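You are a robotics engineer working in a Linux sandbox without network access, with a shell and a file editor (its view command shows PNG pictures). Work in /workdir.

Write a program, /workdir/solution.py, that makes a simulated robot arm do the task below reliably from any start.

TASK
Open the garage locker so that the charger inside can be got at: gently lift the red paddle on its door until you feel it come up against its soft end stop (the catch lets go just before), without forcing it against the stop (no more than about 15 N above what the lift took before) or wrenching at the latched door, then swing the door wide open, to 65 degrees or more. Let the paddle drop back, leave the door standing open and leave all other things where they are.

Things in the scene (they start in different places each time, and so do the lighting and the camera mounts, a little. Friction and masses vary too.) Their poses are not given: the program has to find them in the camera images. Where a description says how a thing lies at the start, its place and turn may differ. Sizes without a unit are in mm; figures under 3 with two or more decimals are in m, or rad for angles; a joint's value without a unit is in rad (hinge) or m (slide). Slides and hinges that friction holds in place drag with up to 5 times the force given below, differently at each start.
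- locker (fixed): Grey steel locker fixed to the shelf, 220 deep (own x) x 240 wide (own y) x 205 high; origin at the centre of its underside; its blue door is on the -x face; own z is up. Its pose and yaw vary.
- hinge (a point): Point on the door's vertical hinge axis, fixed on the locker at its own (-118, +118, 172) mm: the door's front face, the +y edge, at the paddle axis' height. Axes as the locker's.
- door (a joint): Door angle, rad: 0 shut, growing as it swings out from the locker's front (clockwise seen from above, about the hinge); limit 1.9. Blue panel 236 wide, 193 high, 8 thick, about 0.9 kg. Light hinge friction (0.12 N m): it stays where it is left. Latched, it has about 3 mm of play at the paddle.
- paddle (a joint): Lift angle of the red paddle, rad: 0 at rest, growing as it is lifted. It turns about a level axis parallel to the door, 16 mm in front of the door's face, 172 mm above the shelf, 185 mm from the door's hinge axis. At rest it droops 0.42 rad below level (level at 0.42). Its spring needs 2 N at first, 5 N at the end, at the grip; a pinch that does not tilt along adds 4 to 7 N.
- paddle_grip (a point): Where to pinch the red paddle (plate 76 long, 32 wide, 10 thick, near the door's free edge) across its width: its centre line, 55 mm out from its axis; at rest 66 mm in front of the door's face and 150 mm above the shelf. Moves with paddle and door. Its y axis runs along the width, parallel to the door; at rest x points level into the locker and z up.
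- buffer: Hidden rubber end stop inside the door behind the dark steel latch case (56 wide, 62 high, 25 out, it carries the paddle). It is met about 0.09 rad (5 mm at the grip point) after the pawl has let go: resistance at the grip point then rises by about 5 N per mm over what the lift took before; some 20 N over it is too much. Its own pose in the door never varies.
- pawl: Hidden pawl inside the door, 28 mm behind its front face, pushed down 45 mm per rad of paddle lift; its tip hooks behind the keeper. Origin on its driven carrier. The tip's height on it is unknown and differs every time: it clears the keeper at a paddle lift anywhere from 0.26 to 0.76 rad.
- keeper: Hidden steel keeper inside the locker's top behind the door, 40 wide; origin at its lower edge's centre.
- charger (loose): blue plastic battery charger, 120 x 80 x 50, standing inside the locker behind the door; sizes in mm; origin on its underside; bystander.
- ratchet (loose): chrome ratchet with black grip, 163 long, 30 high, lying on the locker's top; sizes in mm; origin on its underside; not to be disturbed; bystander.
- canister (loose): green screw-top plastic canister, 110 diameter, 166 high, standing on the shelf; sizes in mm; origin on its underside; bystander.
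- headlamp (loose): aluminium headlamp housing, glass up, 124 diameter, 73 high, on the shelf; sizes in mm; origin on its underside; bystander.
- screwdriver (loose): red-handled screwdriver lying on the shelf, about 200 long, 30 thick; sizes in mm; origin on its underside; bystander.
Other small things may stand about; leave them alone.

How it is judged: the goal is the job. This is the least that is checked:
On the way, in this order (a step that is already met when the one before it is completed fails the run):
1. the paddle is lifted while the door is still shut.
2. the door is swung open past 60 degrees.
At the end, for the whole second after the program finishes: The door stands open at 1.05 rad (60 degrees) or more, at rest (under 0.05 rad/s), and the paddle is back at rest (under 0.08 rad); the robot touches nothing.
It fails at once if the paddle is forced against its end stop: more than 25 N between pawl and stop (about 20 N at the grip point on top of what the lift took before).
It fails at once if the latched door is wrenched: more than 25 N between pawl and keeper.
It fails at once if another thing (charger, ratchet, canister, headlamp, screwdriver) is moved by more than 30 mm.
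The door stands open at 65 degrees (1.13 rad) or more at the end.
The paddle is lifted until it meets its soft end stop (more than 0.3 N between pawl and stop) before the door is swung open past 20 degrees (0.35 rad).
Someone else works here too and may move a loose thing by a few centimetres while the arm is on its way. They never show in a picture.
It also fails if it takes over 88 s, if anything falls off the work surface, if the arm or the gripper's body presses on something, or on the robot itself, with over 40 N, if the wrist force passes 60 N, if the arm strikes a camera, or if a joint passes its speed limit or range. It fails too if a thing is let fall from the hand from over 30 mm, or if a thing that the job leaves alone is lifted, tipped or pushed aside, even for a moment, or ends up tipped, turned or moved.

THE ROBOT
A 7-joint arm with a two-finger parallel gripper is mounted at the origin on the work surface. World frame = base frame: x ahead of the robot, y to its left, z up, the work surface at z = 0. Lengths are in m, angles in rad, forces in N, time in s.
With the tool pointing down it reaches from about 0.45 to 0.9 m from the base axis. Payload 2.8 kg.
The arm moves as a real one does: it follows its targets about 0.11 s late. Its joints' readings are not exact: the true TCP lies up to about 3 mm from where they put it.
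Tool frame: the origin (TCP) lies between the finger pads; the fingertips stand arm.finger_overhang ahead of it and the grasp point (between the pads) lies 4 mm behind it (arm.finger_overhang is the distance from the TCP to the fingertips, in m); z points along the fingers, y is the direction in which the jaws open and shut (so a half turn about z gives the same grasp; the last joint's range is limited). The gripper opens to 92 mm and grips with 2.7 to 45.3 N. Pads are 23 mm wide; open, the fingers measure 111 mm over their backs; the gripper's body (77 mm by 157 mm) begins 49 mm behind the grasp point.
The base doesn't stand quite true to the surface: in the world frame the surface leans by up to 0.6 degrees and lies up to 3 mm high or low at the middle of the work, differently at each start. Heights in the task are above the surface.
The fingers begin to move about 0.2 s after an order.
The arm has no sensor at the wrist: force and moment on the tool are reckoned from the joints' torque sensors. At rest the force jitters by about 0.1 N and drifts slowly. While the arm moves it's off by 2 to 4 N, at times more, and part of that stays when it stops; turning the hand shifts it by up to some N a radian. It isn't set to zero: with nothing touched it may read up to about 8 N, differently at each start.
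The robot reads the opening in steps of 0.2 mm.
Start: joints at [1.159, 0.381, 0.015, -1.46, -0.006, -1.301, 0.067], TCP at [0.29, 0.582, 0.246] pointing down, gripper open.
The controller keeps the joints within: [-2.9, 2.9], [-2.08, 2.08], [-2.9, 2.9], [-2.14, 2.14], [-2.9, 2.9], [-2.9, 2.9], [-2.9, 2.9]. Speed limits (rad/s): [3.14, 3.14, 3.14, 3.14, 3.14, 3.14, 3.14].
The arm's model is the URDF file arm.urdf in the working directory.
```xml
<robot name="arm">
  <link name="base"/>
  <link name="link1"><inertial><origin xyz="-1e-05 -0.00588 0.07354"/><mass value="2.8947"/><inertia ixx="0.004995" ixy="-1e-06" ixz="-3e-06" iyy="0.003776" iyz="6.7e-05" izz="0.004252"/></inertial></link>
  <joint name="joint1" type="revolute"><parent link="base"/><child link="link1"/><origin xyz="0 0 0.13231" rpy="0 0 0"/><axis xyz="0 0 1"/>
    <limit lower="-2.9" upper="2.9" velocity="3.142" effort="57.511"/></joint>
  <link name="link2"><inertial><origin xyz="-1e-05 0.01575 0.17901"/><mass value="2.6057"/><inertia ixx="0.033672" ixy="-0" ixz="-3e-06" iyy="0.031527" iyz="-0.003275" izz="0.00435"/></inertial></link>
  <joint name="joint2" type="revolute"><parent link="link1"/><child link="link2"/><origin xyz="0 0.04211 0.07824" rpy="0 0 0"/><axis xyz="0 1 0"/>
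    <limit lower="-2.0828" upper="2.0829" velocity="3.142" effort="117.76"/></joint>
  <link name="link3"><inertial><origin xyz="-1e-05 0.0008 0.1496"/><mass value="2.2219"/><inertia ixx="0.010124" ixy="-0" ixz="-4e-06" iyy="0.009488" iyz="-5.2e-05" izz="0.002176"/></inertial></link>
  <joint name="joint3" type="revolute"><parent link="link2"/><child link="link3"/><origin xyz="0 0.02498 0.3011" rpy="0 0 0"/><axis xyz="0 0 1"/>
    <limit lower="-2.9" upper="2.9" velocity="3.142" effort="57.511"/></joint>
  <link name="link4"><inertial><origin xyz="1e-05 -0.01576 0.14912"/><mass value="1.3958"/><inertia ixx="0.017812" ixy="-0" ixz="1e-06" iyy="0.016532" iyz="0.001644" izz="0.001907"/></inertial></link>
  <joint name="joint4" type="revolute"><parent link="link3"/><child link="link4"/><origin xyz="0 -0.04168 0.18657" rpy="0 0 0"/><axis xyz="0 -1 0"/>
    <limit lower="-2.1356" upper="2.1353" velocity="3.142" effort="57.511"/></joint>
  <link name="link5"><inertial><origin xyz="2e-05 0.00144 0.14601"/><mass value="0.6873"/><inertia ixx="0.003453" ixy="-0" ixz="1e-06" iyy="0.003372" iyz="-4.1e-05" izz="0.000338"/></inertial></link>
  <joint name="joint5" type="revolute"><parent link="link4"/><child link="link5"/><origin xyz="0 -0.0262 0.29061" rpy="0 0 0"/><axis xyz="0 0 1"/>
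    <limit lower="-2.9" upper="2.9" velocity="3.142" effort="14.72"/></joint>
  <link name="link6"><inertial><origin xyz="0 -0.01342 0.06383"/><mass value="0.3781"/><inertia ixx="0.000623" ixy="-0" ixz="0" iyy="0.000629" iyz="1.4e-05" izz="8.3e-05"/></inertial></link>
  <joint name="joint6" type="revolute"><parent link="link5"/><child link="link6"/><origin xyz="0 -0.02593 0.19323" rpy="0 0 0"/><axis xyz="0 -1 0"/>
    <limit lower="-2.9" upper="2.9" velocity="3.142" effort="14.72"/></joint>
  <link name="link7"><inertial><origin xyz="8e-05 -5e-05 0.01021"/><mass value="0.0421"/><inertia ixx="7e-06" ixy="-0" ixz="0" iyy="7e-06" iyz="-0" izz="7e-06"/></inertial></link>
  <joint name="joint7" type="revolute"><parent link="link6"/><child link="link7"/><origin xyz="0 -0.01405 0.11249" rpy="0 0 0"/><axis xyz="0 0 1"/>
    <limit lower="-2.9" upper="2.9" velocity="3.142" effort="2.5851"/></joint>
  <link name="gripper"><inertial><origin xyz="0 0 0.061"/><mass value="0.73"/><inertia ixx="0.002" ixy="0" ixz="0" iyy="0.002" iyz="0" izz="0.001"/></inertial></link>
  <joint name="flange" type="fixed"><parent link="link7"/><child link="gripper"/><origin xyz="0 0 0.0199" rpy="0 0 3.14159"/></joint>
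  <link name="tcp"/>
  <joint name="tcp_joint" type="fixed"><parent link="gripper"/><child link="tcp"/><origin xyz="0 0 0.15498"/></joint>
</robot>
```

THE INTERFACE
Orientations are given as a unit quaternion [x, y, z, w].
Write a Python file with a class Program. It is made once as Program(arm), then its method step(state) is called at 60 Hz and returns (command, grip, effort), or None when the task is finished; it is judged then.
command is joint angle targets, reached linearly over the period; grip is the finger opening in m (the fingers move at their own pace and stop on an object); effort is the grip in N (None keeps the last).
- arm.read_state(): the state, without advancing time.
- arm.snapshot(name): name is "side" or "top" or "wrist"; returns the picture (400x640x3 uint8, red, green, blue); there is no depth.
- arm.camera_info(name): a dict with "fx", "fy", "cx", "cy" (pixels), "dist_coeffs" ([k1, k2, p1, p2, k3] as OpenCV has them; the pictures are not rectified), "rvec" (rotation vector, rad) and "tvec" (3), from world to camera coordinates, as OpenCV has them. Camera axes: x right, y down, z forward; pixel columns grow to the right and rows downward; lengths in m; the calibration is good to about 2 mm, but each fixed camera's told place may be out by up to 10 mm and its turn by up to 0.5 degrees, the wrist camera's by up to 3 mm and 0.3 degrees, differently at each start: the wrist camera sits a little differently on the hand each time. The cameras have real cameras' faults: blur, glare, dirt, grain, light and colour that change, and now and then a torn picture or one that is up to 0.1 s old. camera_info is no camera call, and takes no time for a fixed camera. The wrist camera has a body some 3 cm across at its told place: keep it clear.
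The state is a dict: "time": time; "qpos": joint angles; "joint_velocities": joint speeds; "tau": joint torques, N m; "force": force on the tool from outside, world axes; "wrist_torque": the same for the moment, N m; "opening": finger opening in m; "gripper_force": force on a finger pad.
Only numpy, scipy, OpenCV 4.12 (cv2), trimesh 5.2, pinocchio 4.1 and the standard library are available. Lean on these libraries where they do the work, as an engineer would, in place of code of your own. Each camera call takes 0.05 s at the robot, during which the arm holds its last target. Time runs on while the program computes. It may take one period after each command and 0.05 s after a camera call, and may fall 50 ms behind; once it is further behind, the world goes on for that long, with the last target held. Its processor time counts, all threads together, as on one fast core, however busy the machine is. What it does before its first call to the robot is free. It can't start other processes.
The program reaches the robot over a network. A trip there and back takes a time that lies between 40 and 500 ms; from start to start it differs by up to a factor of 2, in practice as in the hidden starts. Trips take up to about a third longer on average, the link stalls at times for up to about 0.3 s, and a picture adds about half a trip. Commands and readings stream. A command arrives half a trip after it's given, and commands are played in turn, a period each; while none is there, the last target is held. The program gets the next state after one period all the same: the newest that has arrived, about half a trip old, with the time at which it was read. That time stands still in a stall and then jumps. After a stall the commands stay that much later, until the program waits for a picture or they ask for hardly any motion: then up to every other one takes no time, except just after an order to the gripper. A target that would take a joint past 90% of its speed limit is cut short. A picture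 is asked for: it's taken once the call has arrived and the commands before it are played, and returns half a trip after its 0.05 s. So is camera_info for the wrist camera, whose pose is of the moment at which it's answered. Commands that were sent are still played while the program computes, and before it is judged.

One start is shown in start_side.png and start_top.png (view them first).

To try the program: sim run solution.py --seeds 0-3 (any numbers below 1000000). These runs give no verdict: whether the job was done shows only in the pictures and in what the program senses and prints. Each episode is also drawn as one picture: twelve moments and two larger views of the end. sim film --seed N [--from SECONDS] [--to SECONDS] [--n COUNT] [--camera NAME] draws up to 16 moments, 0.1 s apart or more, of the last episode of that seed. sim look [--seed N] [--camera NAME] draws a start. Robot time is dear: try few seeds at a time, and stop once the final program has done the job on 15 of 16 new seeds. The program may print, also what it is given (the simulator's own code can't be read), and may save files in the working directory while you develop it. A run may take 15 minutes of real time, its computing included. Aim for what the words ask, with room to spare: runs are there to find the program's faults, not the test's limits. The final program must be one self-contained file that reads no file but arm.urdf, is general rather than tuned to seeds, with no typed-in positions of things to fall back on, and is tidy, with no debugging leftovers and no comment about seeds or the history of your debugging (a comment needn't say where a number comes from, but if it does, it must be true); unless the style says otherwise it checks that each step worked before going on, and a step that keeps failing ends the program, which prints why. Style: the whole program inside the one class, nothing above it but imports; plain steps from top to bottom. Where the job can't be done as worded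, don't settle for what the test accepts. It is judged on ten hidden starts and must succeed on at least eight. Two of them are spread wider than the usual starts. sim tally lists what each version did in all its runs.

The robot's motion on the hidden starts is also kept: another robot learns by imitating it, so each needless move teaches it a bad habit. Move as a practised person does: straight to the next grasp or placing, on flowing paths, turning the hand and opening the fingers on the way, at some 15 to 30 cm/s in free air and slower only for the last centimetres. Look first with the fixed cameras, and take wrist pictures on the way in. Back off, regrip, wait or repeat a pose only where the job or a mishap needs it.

View /workdir/start_side.png

View /workdir/start_top.png

```bash
cd /workdir; ls -la; sim --help; nproc; python3 -c "import sys;print(sys.version)"; pip list 2>/dev/null | head -40
```

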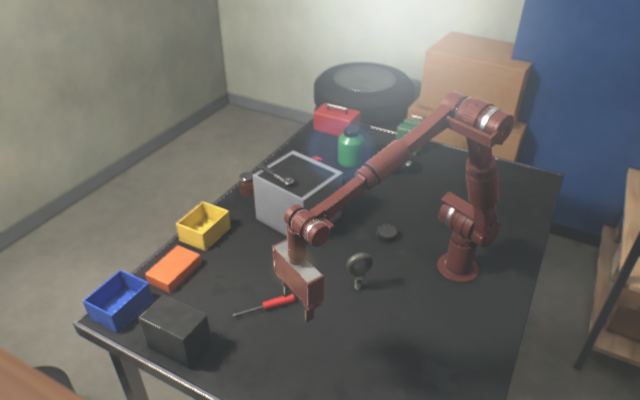

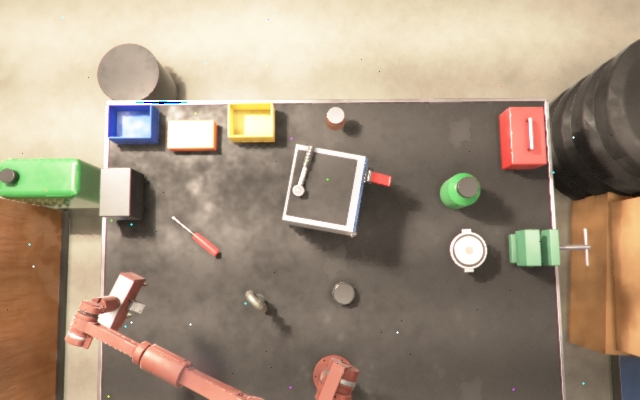

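```text
total 548
drwxr-xr-x  3 agent agent   4096 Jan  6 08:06 .
drwxr-xr-x 23 root  root    4096 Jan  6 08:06 ..
-rw-r--r--  1 agent agent   3458 Jan  1  1970 arm.urdf
drwxr-xr-x  2 agent agent   4096 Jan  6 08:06 pics
-rw-r--r--  1 agent agent 238725 Jan  1  1970 start_side.png
-rw-r--r--  1 agent agent 300565 Jan  1  1970 start_top.png
usage: sim [-h] {run,look,film,tally} ...

positional arguments:
  {run,look,film,tally}

options:
  -h, --help            show this help message and exit
4
3.13.15 (main, Aug  5 2026, 12:25:43) [GCC 15.3.0]
```

```bash
cd /workdir; sim run --help; sim look --help; sim film --help; cat arm.urdf | head -5; for s in 1 2 3 4 5 6 7 8; do sim look --seed $s --camera top; done; ls pics
```

```text
usage: sim run [-h] [--seeds SEEDS] [--film] program

positional arguments:
  program

options:
  -h, --help     show this help message and exit
  --seeds SEEDS
  --film
usage: sim look [-h] [--seed SEED] [--camera CAMERA]

options:
  -h, --help       show this help message and exit
  --seed SEED
  --camera CAMERA
usage: sim film [-h] [--seed SEED] [--from START] [--to STOP] [--n N]
                [--camera CAMERA]

options:
  -h, --help       show this help message and exit
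  --seed SEED
  --from START
  --to STOP
  --n N
  --camera CAMERA
<robot name="arm">
  <link name="base"/>
  <link name="link1"><inertial><origin xyz="-1e-05 -0.00588 0.07354"/><mass value="2.8947"/><inertia ixx="0.004995" ixy="-1e-06" ixz="-3e-06" iyy="0.003776" iyz="6.7e-05" izz="0.004252"/></inertial></link>
  <joint name="joint1" type="revolute"><parent link="base"/><child link="link1"/><origin xyz="0 0 0.13231" rpy="0 0 0"/><axis xyz="0 0 1"/>
    <limit lower="-2.9" upper="2.9" velocity="3.142" effort="57.511"/></joint>
picture: /workdir/pics/look_1.png
picture: /workdir/pics/look_2.png
picture: /workdir/pics/look_3.png
picture: /workdir/pics/look_4.png
picture: /workdir/pics/look_5.png
picture: /workdir/pics/look_6.png
picture: /workdir/pics/look_7.png
picture: /workdir/pics/look_8.png
look_1.png
look_2.png
look_3.png
look_4.png
look_5.png
look_6.png
look_7.png
look_8.png
```

```bash
cd /workdir; python3 -c "
import cv2,numpy as np
im=[cv2.imread(f'pics/look_{i}.png') for i in range(1,9)]
print(im[0].shape)
cv2.imwrite('m.png',np.vstack([np.hstack(im[i:i+2]) for i in range(0,8,2)]))"; sim look --seed 1 --camera wrist
```

View /workdir/m.png

```text
(400, 640, 3)
picture: /workdir/pics/look_9.png
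```

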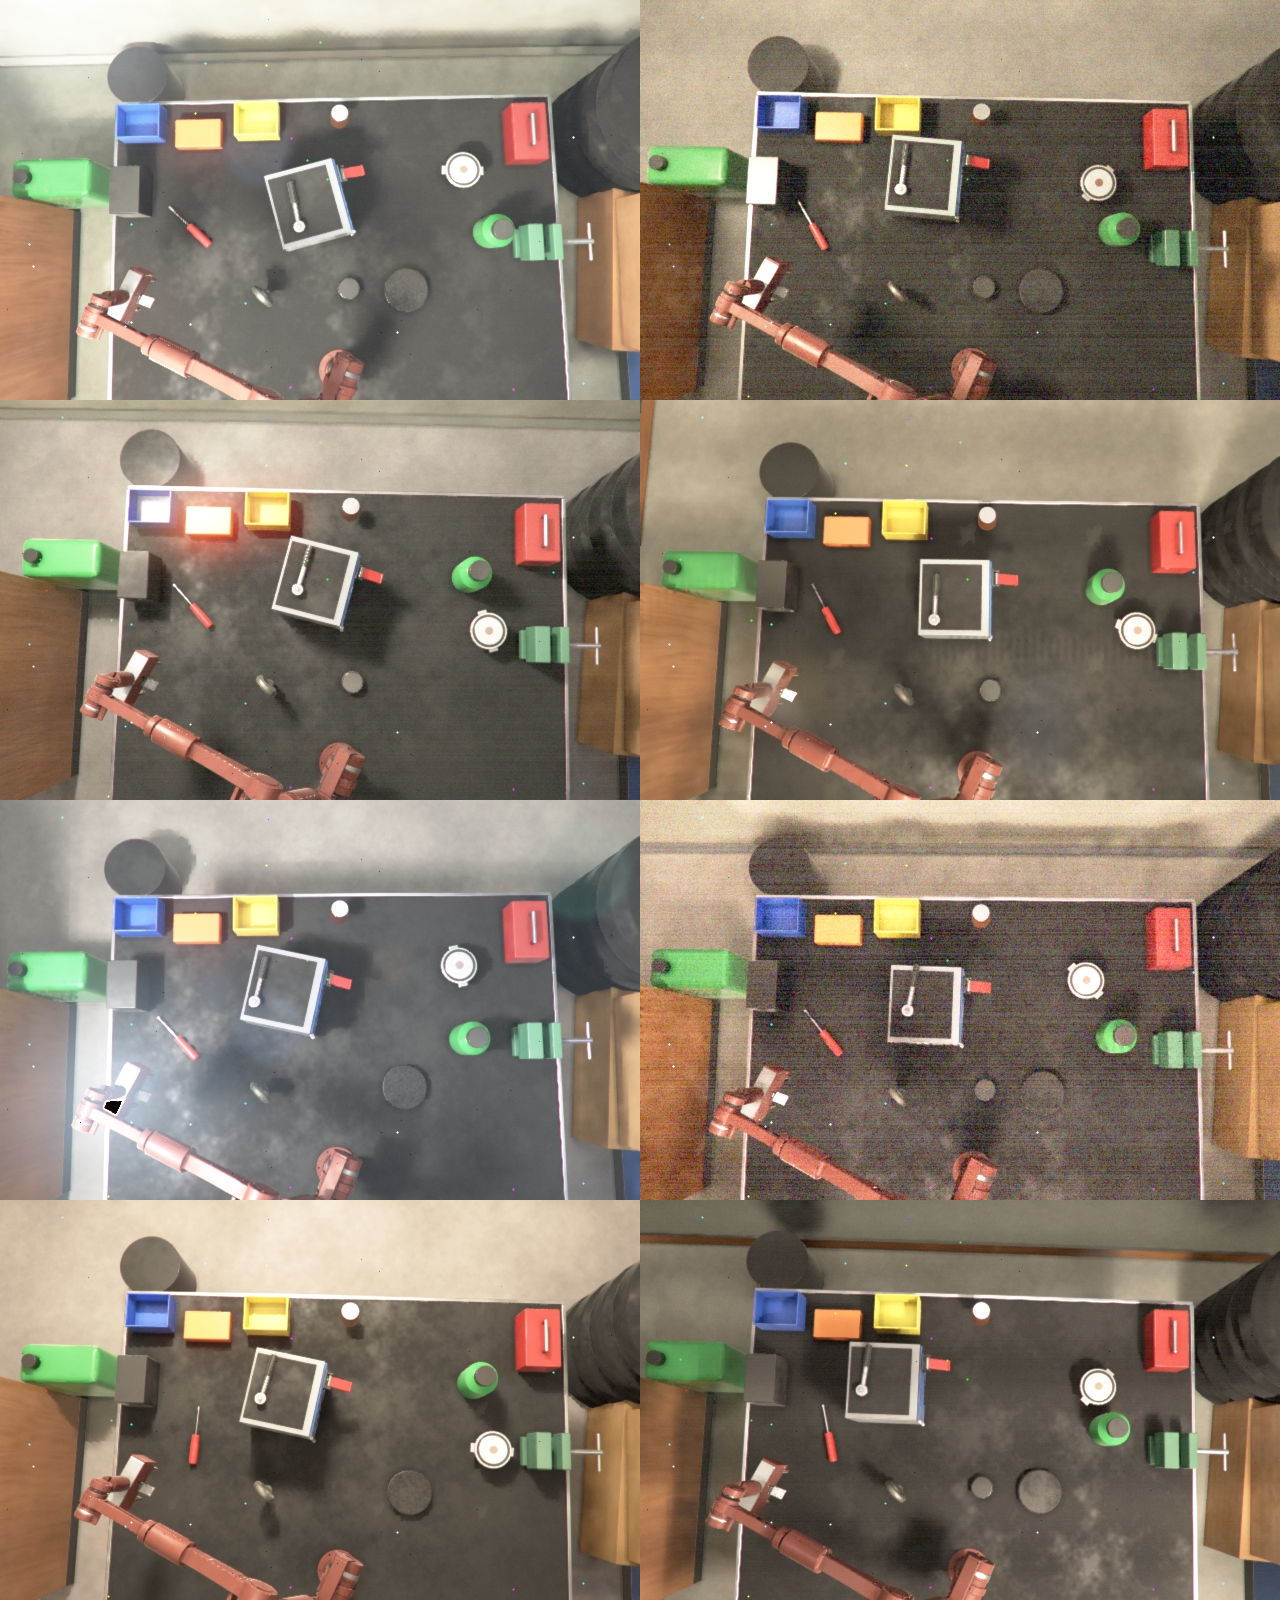

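```bash
cd /workdir; mkdir -p d; cat > cap.py <<'E'
import numpy as np, cv2, pickle, time, os
class Program:
    def __init__(s, arm):
        s.arm=arm
        print([a for a in dir(arm) if not a.startswith('_')], arm.finger_overhang)
        st=arm.read_state(); print(st)
        out={'st':st}
        for n in ['top','side','wrist']:
            t=arm.read_state()['time']
            out[n]=(arm.snapshot(n),arm.camera_info(n)); print(n,out[n][1],arm.read_state()['time']-t)
        out['top2']=(arm.snapshot('top'),arm.camera_info('top'))
        pickle.dump(out,open(f'd/cap_{len(os.listdir("d")):03d}.pkl','wb'))
    def step(s,st): return None
E
sim run cap.py --seeds 0-1; ls d
```

View /workdir/pics/look_9.png

```text
seed 0: ran (2.23 s)
  peaks (forces smoothed over 0.04 s; joint_speed as a share of its limit): {'wrist_N': 0.01, 'joint_speed': 0.0}
  printed:
    ['Unreachable', 'camera_info', 'finger_overhang', 'read_state', 'snapshot'] 0.008
    {'time': 0.0, 'qpos': array([ 1.16041525,  0.38090587,  0.01772366, -1.45998524, -0.00306698,
           -1.30084051,  0.06810676]), 'joint_velocities': array([-0.00039872, -0.00041694, -0.00065519,  0.000449  ,  0.00068046,
            0.00064123, -0.00011572]), 'tau': array([  0.79434309, -28.72237157,  -0.52634109,  12.78893775,
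            -0.1311392 ,  -1.41595081,  -0.1944169 ]), 'force': array([ 2.79583932,  3.2146885 , -5.24688423]), 'wrist_torque': array([ 0.37055679, -0.67127209, -0.21583749]), 'gripper_force': 0.0, 'opening': 0.091635}
    top {'fx': 507.33333333333337, 'fy': 507.33333333333337, 'cx': 332.16666666666663, 'cy': 208.16666666666669, 'dist_coeffs': array([-0.0148,  0.    ,  0.    ,  0.    ,  0.    ]), 'rvec': array([ 2.15513942, -2.1777697 ,  0.10664373]), 'tvec': array([0.01181119, 0.5540665 , 1.71936504])} 0.1583
    side {'fx': 505.22222222222223, 'fy': 504.7888888888889, 'cx': 319.55555555555554, 'cy': 195.2111111111111, 'dist_coeffs': array([0., 0., 0., 0., 0.]), 'rvec': array([ 0.66312546, -2.53788582,  1.29959593]), 'tvec': array([0.47445056, 0.25763281, 1.68605524])} 0.2
    wrist {'fx': 492.0, 'fy': 492.0, 'cx': 319.6, 'cy': 169.0, 'dist_coeffs': array([ 0.16, -0.22,  0.  ,  0.  ,  0.  ]), 'rvec': array([-2.76350104,  0.64660008,  0.10643558]), 'tvec': array([0.00979285, 0.57909208, 0.58688054])} 0.30839999999999995
seed 1: ran (2.39 s)
  peaks (forces smoothed over 0.04 s; joint_speed as a share of its limit): {'wrist_N': 0.1, 'joint_speed': 0.0}
  printed:
    ['Unreachable', 'camera_info', 'finger_overhang', 'read_state', 'snapshot'] 0.008
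    {'time': 0.0, 'qpos': array([ 1.16130799,  0.38369992,  0.01772921, -1.45999976, -0.00580778,
           -1.29829115,  0.06828774]), 'joint_velocities': array([ 1.03582154e-03, -4.39871842e-04,  2.88690487e-03,  1.18679737e-03,
            6.38211047e-03,  7.10415153e-05,  1.61907253e-03]), 'tau': array([  1.29764842, -21.24936032,   0.46540391,  14.05936708,
            -0.79051714,   0.78381512,  -0.24123771]), 'force': array([-0.11773375, -4.603933  , -1.39451128]), 'wrist_torque': array([-0.19851253,  0.07053926, -0.25141548]), 'gripper_force': 0.0, 'opening': 0.091635}
    top {'fx': 507.33333333333337, 'fy': 507.33333333333337, 'cx': 332.16666666666663, 'cy': 208.16666666666669, 'dist_coeffs': array([-0.0148,  0.    ,  0.    ,  0.    ,  0.    ]), 'rvec': array([ 2.14479504, -2.18881496,  0.10437434]), 'tvec': array([0.04038583, 0.54475553, 1.73734065])} 0.1833
    side {'fx': 505.22222222222223, 'fy': 504.7888888888889, 'cx': 319.55555555555554, 'cy': 195.2111111111111, 'dist_coeffs': array([0., 0., 0., 0., 0.]), 'rvec': array([ 0.61047821, -2.54496888,  1.29456927]), 'tvec': array([0.48539295, 0.24075428, 1.70785466])} 0.2417
    wrist {'fx': 492.0, 'fy': 492.0, 'cx': 319.6, 'cy': 169.0, 'dist_coeffs': array([ 0.16, -0.22,  0.  ,  0.  ,  0.  ]), 'rvec': array([-2.76328136,  0.64507455,  0.10228222]), 'tvec': array([0.00797813, 0.58048307, 0.58555312])} 0.36669999999999997
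2 run
cap_000.pkl
cap_001.pkl
```

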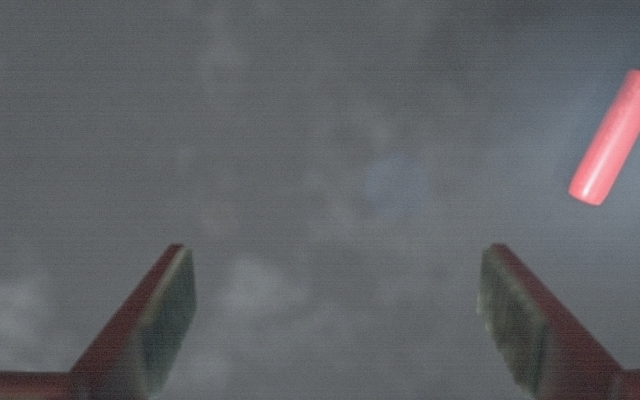

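```bash
cd /workdir; cat > g.py <<'E'
import pickle,numpy as np,cv2,pinocchio as pin
np.set_printoptions(precision=4,suppress=True)
m=pin.buildModelFromUrdf('arm.urdf');d=m.createData();f=m.getFrameId('tcp')
for k in range(2):
    o=pickle.load(open(f'd/cap_00{k}.pkl','rb'))
    pin.framesForwardKinematics(m,d,o['st']['qpos']);T=d.oMf[f].homogeneous;print(T)
    for n in ['top','side','wrist']:
        c=o[n][1];R=cv2.Rodrigues(c['rvec'])[0];C=np.eye(4);C[:3,:3]=R.T;C[:3,3]=-R.T@c['tvec']
        print(n,C[:3,3])
    print(np.linalg.inv(T)@C)
    print([d.oMi[i].translation for i in range(1,8)])
a=[]
for k in range(2):
    o=pickle.load(open(f'd/cap_00{k}.pkl','rb'))
    a.append(np.hstack([cv2.resize(o['top'][0][120:270,250:420,::-1],None,fx=4,fy=4,interpolation=cv2.INTER_CUBIC),cv2.resize(o['side'][0][120:270,220:390,::-1],None,fx=4,fy=4,interpolation=cv2.INTER_CUBIC)]))
cv2.imwrite('m.png',np.vstack(a))
E
python3 g.py
```

View /workdir/m.png

```text
[[ 0.4437  0.8962 -0.0011  0.2881]
 [ 0.8962 -0.4437  0.0001  0.5837]
 [-0.0004 -0.001  -1.      0.2445]
 [ 0.      0.      0.      1.    ]]
top [0.3667 0.022  1.7838]
side [-0.1454  1.3209  1.2018]
wrist [0.3172 0.6594 0.3801]
[[ 0.0009 -0.9523 -0.3052  0.0807]
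 [ 1.      0.0009  0.0004 -0.0077]
 [-0.0001 -0.3052  0.9523 -0.1357]
 [ 0.      0.      0.      1.    ]]
[array([0.    , 0.    , 0.1323]), array([-0.0386,  0.0168,  0.2106]), array([-0.0167,  0.1301,  0.4898]), array([0.0496, 0.1782, 0.6625]), array([0.1806, 0.4269, 0.584 ]), array([0.2755, 0.589 , 0.5319]), array([0.2883, 0.5837, 0.4194])]
[[ 0.445   0.8955 -0.0034  0.2876]
 [ 0.8955 -0.445   0.0013  0.5829]
 [-0.0003 -0.0036 -1.      0.2462]
 [ 0.      0.      0.      1.    ]]
top [ 0.3747 -0.0008  1.7672]
side [-0.1548  1.2997  1.1921]
wrist [0.3171 0.6584 0.3819]
[[ 0.0009 -0.9523 -0.3053  0.0806]
 [ 1.      0.0009  0.0002 -0.0077]
 [ 0.0001 -0.3053  0.9523 -0.1356]
 [ 0.      0.      0.      1.    ]]
[array([0.    , 0.    , 0.1323]), array([-0.0386,  0.0168,  0.2106]), array([-0.0169,  0.1294,  0.4901]), array([0.0493, 0.177 , 0.663 ]), array([0.1805, 0.4258, 0.5853]), array([0.2756, 0.5879, 0.5337]), array([0.2882, 0.5827, 0.4211])]
```

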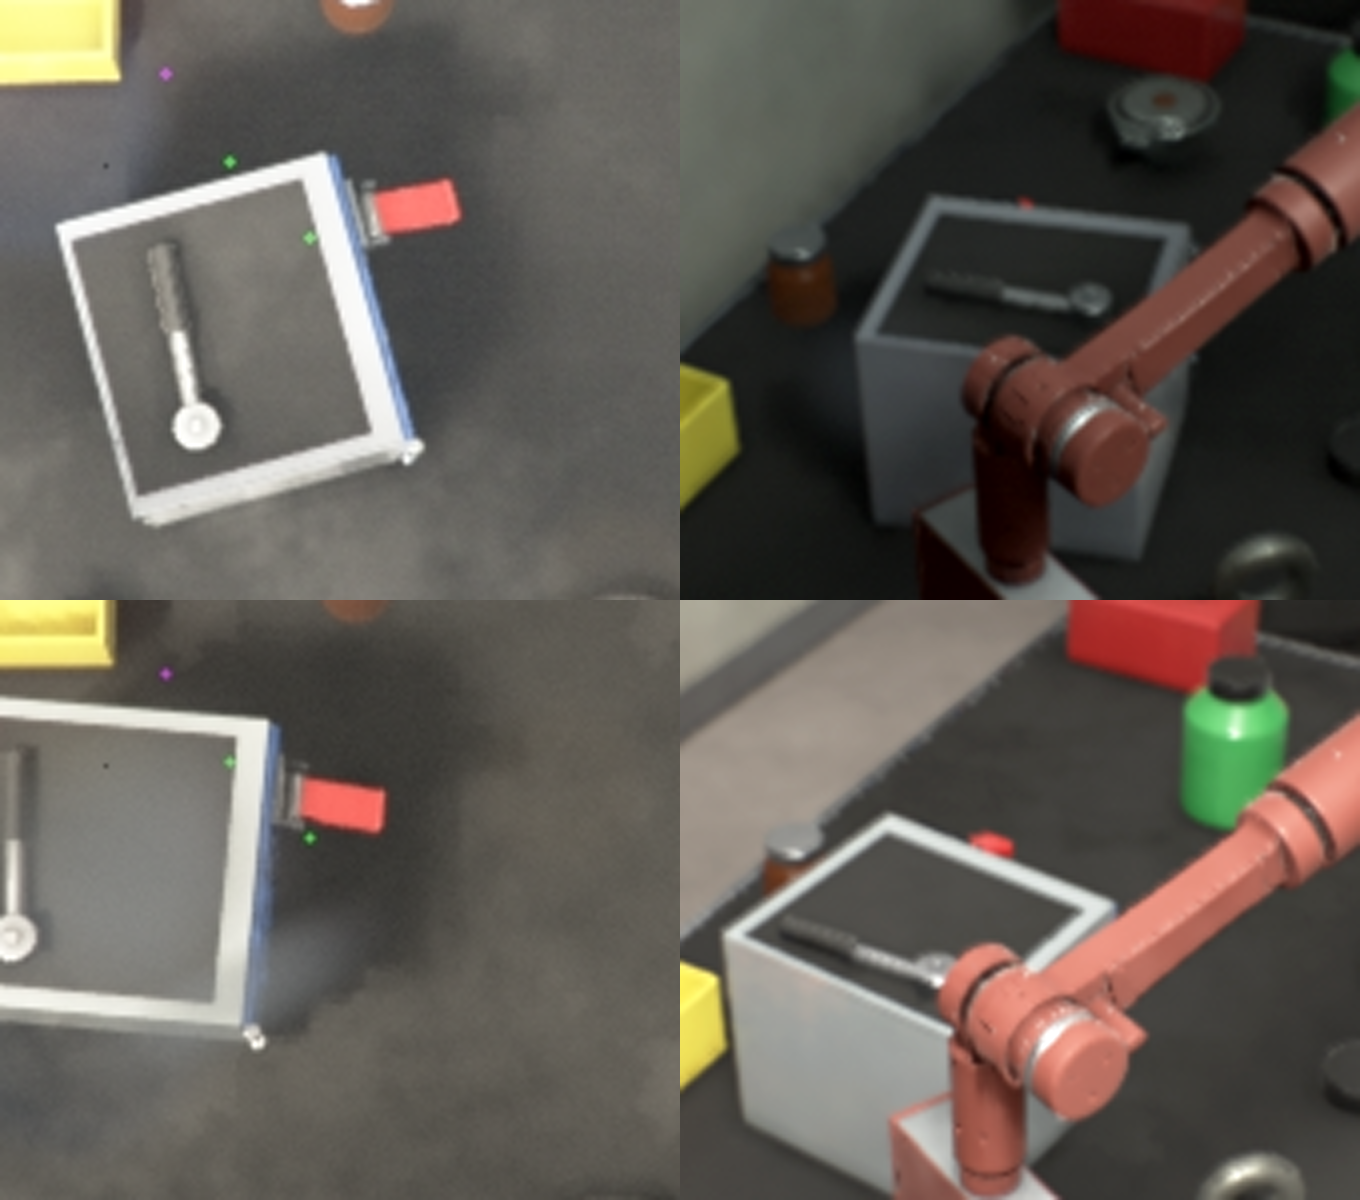

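```bash
cd /workdir; cat > g2.py <<'E'
import pickle,numpy as np,cv2
a=[]
for k in range(2):
    o=pickle.load(open(f'd/cap_00{k}.pkl','rb'));im,c=o['top']
    K=np.array([[c['fx'],0,c['cx']],[0,c['fy'],c['cy']],[0,0,1]])
    X,Y=np.meshgrid(0.95-np.arange(750)*.001,0.35-np.arange(900)*.001,indexing='ij')
    P=np.stack([X,Y,X*0+.205],-1).reshape(-1,3)
    uv=cv2.projectPoints(P,c['rvec'],c['tvec'],K,c['dist_coeffs'])[0].reshape(750,900,2).astype('f4')
    r=cv2.remap(im[...,::-1].copy(),uv,None,cv2.INTER_CUBIC)
    for i in range(50,750,100): cv2.line(r,(0,i),(900,i),(0,255,0),1); cv2.putText(r,'%.1f'%(.95-i/1000),(0,i),0,.5,(0,255,255))
    for i in range(50,900,100): cv2.line(r,(i,0),(i,750),(0,255,0),1); cv2.putText(r,'%.1f'%(.35-i/1000),(i,12),0,.5,(0,255,255))
    a.append(r)
cv2.imwrite('m.png',np.hstack(a))
E
python3 g2.py; for s in $(seq 100 147); do sim look --seed $s --camera top >/dev/null; done; ls pics | wc -l
```

View /workdir/m.png

```text
57
```

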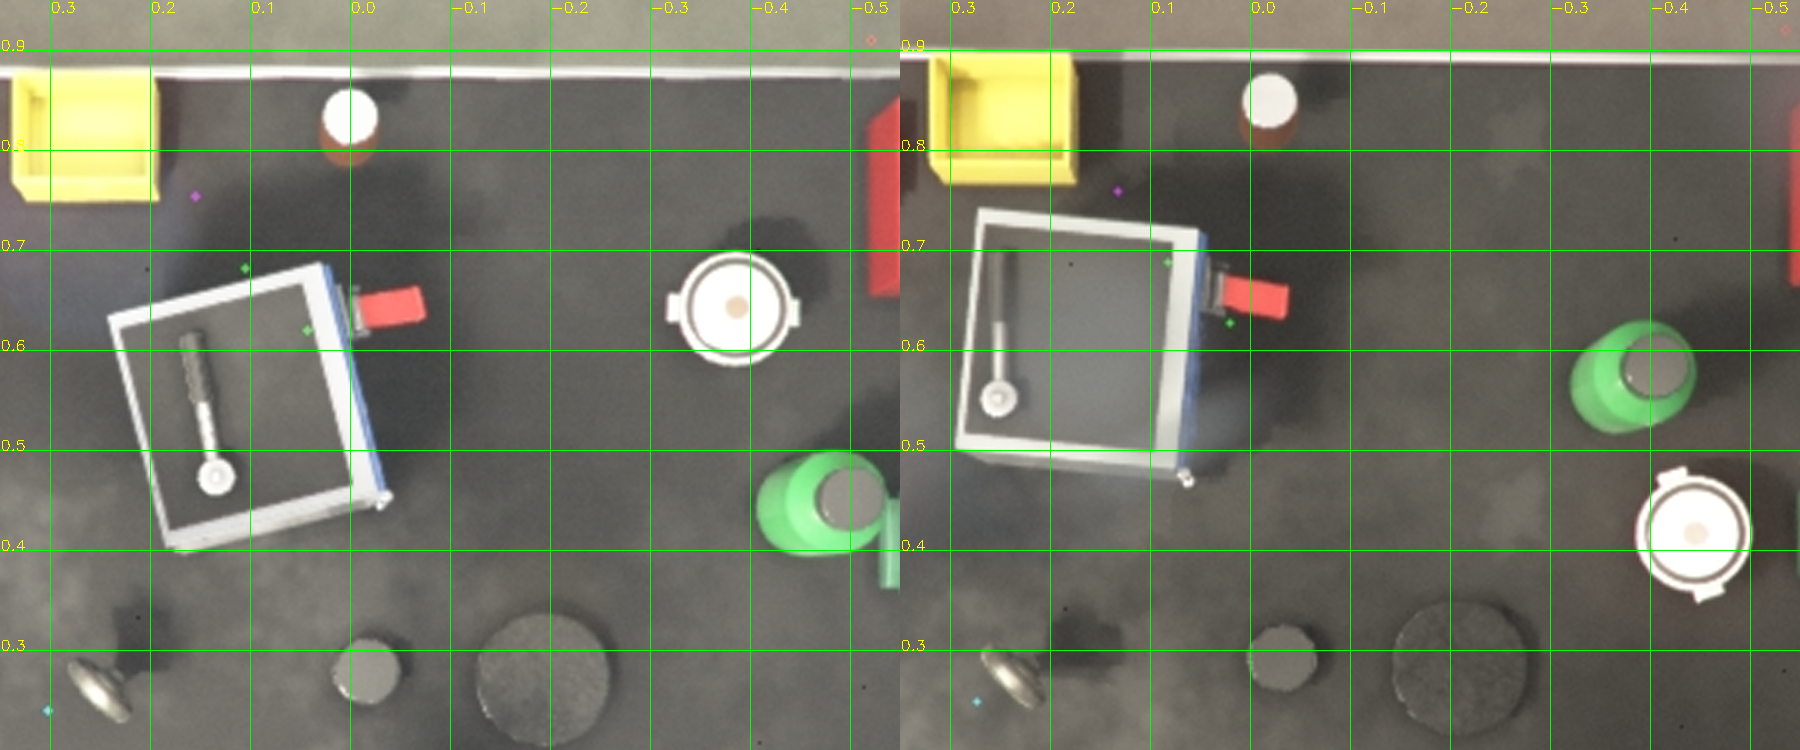

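```bash
cd /workdir; cat > det.py <<'E'
import pickle,numpy as np,cv2,time
def project(P,c):
    R=cv2.Rodrigues(np.asarray(c['rvec']))[0];p=P@R.T+c['tvec'];xy=p[...,:2]/p[...,2:]
    r2=(xy**2).sum(-1,keepdims=True);k=c['dist_coeffs']
    return xy*(1+k[0]*r2+k[1]*r2**2)*[c['fx'],c['fy']]+[c['cx'],c['cy']]
def onplane(uv,z,c):
    K=np.array([[c['fx'],0,c['cx']],[0,c['fy'],c['cy']],[0,0,1]]);R=cv2.Rodrigues(np.asarray(c['rvec']))[0]
    d=R.T@np.append(cv2.undistortPoints(np.array([[uv]],float),K,c['dist_coeffs']).ravel(),1);o=-R.T@c['tvec']
    return o+d*(z-o[2])/d[2]
def samp(img,uv):
    s=uv.shape[:-1];return cv2.remap(img,uv.reshape(-1,s[-1],2).astype('f4'),None,cv2.INTER_LINEAR,borderMode=cv2.BORDER_REPLICATE).reshape(s+img.shape[2:])
def coarse(im,c):
    f=cv2.GaussianBlur(cv2.medianBlur(im,3).astype('f4'),(0,0),.7)
    red=(f[...,0]-np.maximum(f[...,1],f[...,2]))/(f[...,0]+20)
    g=np.log(f.mean(2)+20)
    t=np.linspace(-.09,.09,10);o=np.ones(10)
    def ring(fr,bk,sd): return np.concatenate([np.c_[-fr*o,t],np.c_[bk*o,t],np.c_[t*.8,sd*o],np.c_[t*.8,-sd*o]])
    pts=np.concatenate([ring(.098,.107,.114),ring(.075,.095,.096),ring(.135,.122,.142)])-[-.176,-.067]
    res=[]
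    for th in (.2,.35):
        n,lab,st,ce=cv2.connectedComponentsWithStats((red>th).astype('u1'))
        for i in range(1,n):
            if not 80<st[i,4]<500: continue
            p=onplane(ce[i],.158,c)
            yaw,dx,dy=[a.ravel() for a in np.meshgrid(np.radians(np.arange(0,360,2)),[-.004,0,.004],[-.004,0,.004])]
            C,S=np.cos(yaw)[:,None],np.sin(yaw)[:,None]
            X=pts[:,0]+dx[:,None];Y=pts[:,1]+dy[:,None]
            P=np.stack([p[0]+C*X-S*Y,p[1]+S*X+C*Y,X*0+.205],-1)
            v=samp(g,project(P,c)).reshape(-1,3,40)
            sc=np.clip(v[:,0]-np.maximum(v[:,1],v[:,2]),-.1,.3).mean(1);k=sc.argmax()
            a,b=.176+dx[k],.067+dy[k]
            res.append((sc[k],p[0]+C[k,0]*a-S[k,0]*b,p[1]+S[k,0]*a+C[k,0]*b,yaw[k],st[i,4],th))
    return sorted(res,reverse=True)
if __name__=='__main__':
    c=pickle.load(open('d/cap_000.pkl','rb'))['top'][1];out=[];T=[]
    for i in [*range(1,9),*range(10,58)]:
        im=cv2.imread(f'pics/look_{i}.png')[...,::-1].copy();t=time.time();r=coarse(im,c);b=r[0]
        o=[x[0] for x in r if np.hypot(x[1]-b[1],x[2]-b[2])>.03]
        print(i,np.round(b[:3],3),round(np.degrees(b[3])),b[4:],'next %.2f'%max(o+[0]),'%.2f'%(time.time()-t));out.append(b[1:4])
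        C,S=np.cos(b[3]),np.sin(b[3]);q=np.array([[-.11,-.12],[-.11,.12],[.11,.12],[.11,-.12]])@np.array([[C,S],[-S,C]])+b[1:3]
        im=im[...,::-1].copy();cv2.polylines(im,[project(np.c_[q,[.205]*4],c).round().astype('i4')],True,(0,255,0));T.append(im[100:300,220:440])
    np.save('poses.npy',out);cv2.imwrite('m.png',np.vstack([np.hstack(T[i:i+8]) for i in range(0,56,8)]))
E
python3 det.py
```

View /workdir/m.png

```text
1 [0.3   0.549 0.106] 104 (np.int32(218), 0.35) next 0.05 0.11
2 [0.3   0.633 0.18 ] 84 (np.int32(315), 0.2) next 0.06 0.21
3 [0.3   0.622 0.08 ] 74 (np.int32(289), 0.2) next 0.06 0.18
4 [0.299 0.563 0.085] 88 (np.int32(231), 0.35) next 0.06 0.11
5 [0.293 0.595 0.182] 76 (np.int32(269), 0.2) next 0.03 0.08
6 [0.298 0.543 0.182] 86 (np.int32(327), 0.2) next 0.10 0.16
7 [0.3   0.587 0.187] 76 (np.int32(304), 0.2) next 0.05 0.12
8 [0.3   0.623 0.313] 86 (np.int32(326), 0.2) next 0.06 0.11
10 [0.3   0.662 0.089] 78 (np.int32(250), 0.35) next 0.06 0.12
11 [0.3   0.669 0.061] 66 (np.int32(281), 0.2) next 0.06 0.14
12 [0.283 0.518 0.191] 116 (np.int32(170), 0.35) next 0.06 0.08
13 [0.299 0.511 0.141] 112 (np.int32(203), 0.35) next 0.05 0.14
14 [0.296 0.547 0.141] 92 (np.int32(237), 0.35) next 0.08 0.12
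15 [0.291 0.535 0.246] 106 (np.int32(227), 0.2) next 0.07 0.05
16 [0.3   0.559 0.226] 94 (np.int32(274), 0.35) next 0.08 0.17
17 [0.295 0.6   0.084] 90 (np.int32(294), 0.2) next 0.05 0.16
18 [0.294 0.574 0.072] 102 (np.int32(160), 0.35) next 0.03 0.09
19 [0.29  0.586 0.183] 78 (np.int32(266), 0.2) next 0.07 0.08
20 [0.293 0.549 0.112] 96 (np.int32(285), 0.2) next 0.05 0.13
21 [0.293 0.519 0.227] 96 (np.int32(322), 0.2) next 0.06 0.13
22 [0.292 0.569 0.243] 90 (np.int32(199), 0.35) next 0.12 0.16
23 [0.288 0.583 0.206] 80 (np.int32(310), 0.2) next 0.05 0.11
24 [0.295 0.656 0.082] 78 (np.int32(252), 0.35) next 0.05 0.16
25 [0.236 0.57  0.223] 94 (np.int32(186), 0.2) next 0.07 0.15
26 [0.055 0.241 0.592] 244 (np.int32(117), 0.2) next 0.02 0.06
27 [0.292 0.647 0.095] 68 (np.int32(212), 0.35) next 0.07 0.16
28 [0.295 0.622 0.141] 96 (np.int32(272), 0.2) next 0.07 0.18
29 [0.272 0.603 0.063] 96 (np.int32(262), 0.2) next 0.08 0.18
30 [0.293 0.539 0.032] 110 (np.int32(197), 0.35) next 0.09 0.23
31 [0.299 0.582 0.109] 94 (np.int32(283), 0.2) next 0.03 0.11
32 [0.293 0.686 0.066] 66 (np.int32(232), 0.35) next 0.03 0.12
33 [0.3   0.505 0.194] 114 (np.int32(223), 0.35) next 0.08 0.19
34 [0.3   0.617 0.11 ] 82 (np.int32(203), 0.35) next 0.06 0.10
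35 [0.292 0.592 0.25 ] 112 (np.int32(181), 0.35) next 0.11 0.07
36 [0.289 0.632 0.172] 80 (np.int32(116), 0.35) next 0.06 0.11
37 [0.283 0.602 0.22 ] 98 (np.int32(195), 0.2) next 0.08 0.08
38 [0.299 0.542 0.266] 118 (np.int32(213), 0.35) next 0.04 0.13
39 [0.294 0.556 0.049] 98 (np.int32(181), 0.35) next 0.04 0.10
40 [0.3   0.562 0.043] 94 (np.int32(242), 0.35) next 0.09 0.18
41 [0.297 0.659 0.061] 82 (np.int32(212), 0.35) next 0.04 0.11
42 [0.293 0.432 0.284] 134 (np.int32(284), 0.2) next 0.04 0.13
43 [0.3   0.517 0.207] 96 (np.int32(231), 0.35) next 0.11 0.08
44 [0.294 0.6   0.251] 92 (np.int32(240), 0.2) next 0.09 0.09
45 [0.3   0.537 0.226] 120 (np.int32(303), 0.2) next 0.10 0.18
46 [0.3   0.563 0.165] 100 (np.int32(234), 0.35) next 0.05 0.16
47 [0.299 0.541 0.064] 96 (np.int32(212), 0.35) next 0.04 0.09
48 [0.3   0.576 0.292] 100 (np.int32(285), 0.2) next 0.04 0.12
49 [0.289 0.589 0.052] 92 (np.int32(188), 0.35) next 0.07 0.14
50 [0.287 0.489 0.298] 124 (np.int32(225), 0.35) next 0.04 0.14
51 [0.299 0.579 0.27 ] 80 (np.int32(252), 0.35) next 0.07 0.15
52 [0.3   0.559 0.181] 94 (np.int32(245), 0.35) next 0.08 0.11
53 [0.299 0.521 0.177] 114 (np.int32(299), 0.2) next 0.06 0.10
54 [0.286 0.616 0.145] 70 (np.int32(252), 0.35) next 0.07 0.12
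55 [0.287 0.527 0.214] 114 (np.int32(206), 0.2) next 0.06 0.06
56 [0.299 0.539 0.149] 104 (np.int32(267), 0.2) next 0.06 0.11
57 [0.295 0.452 0.218] 124 (np.int32(220), 0.35) next 0.05 0.15
```

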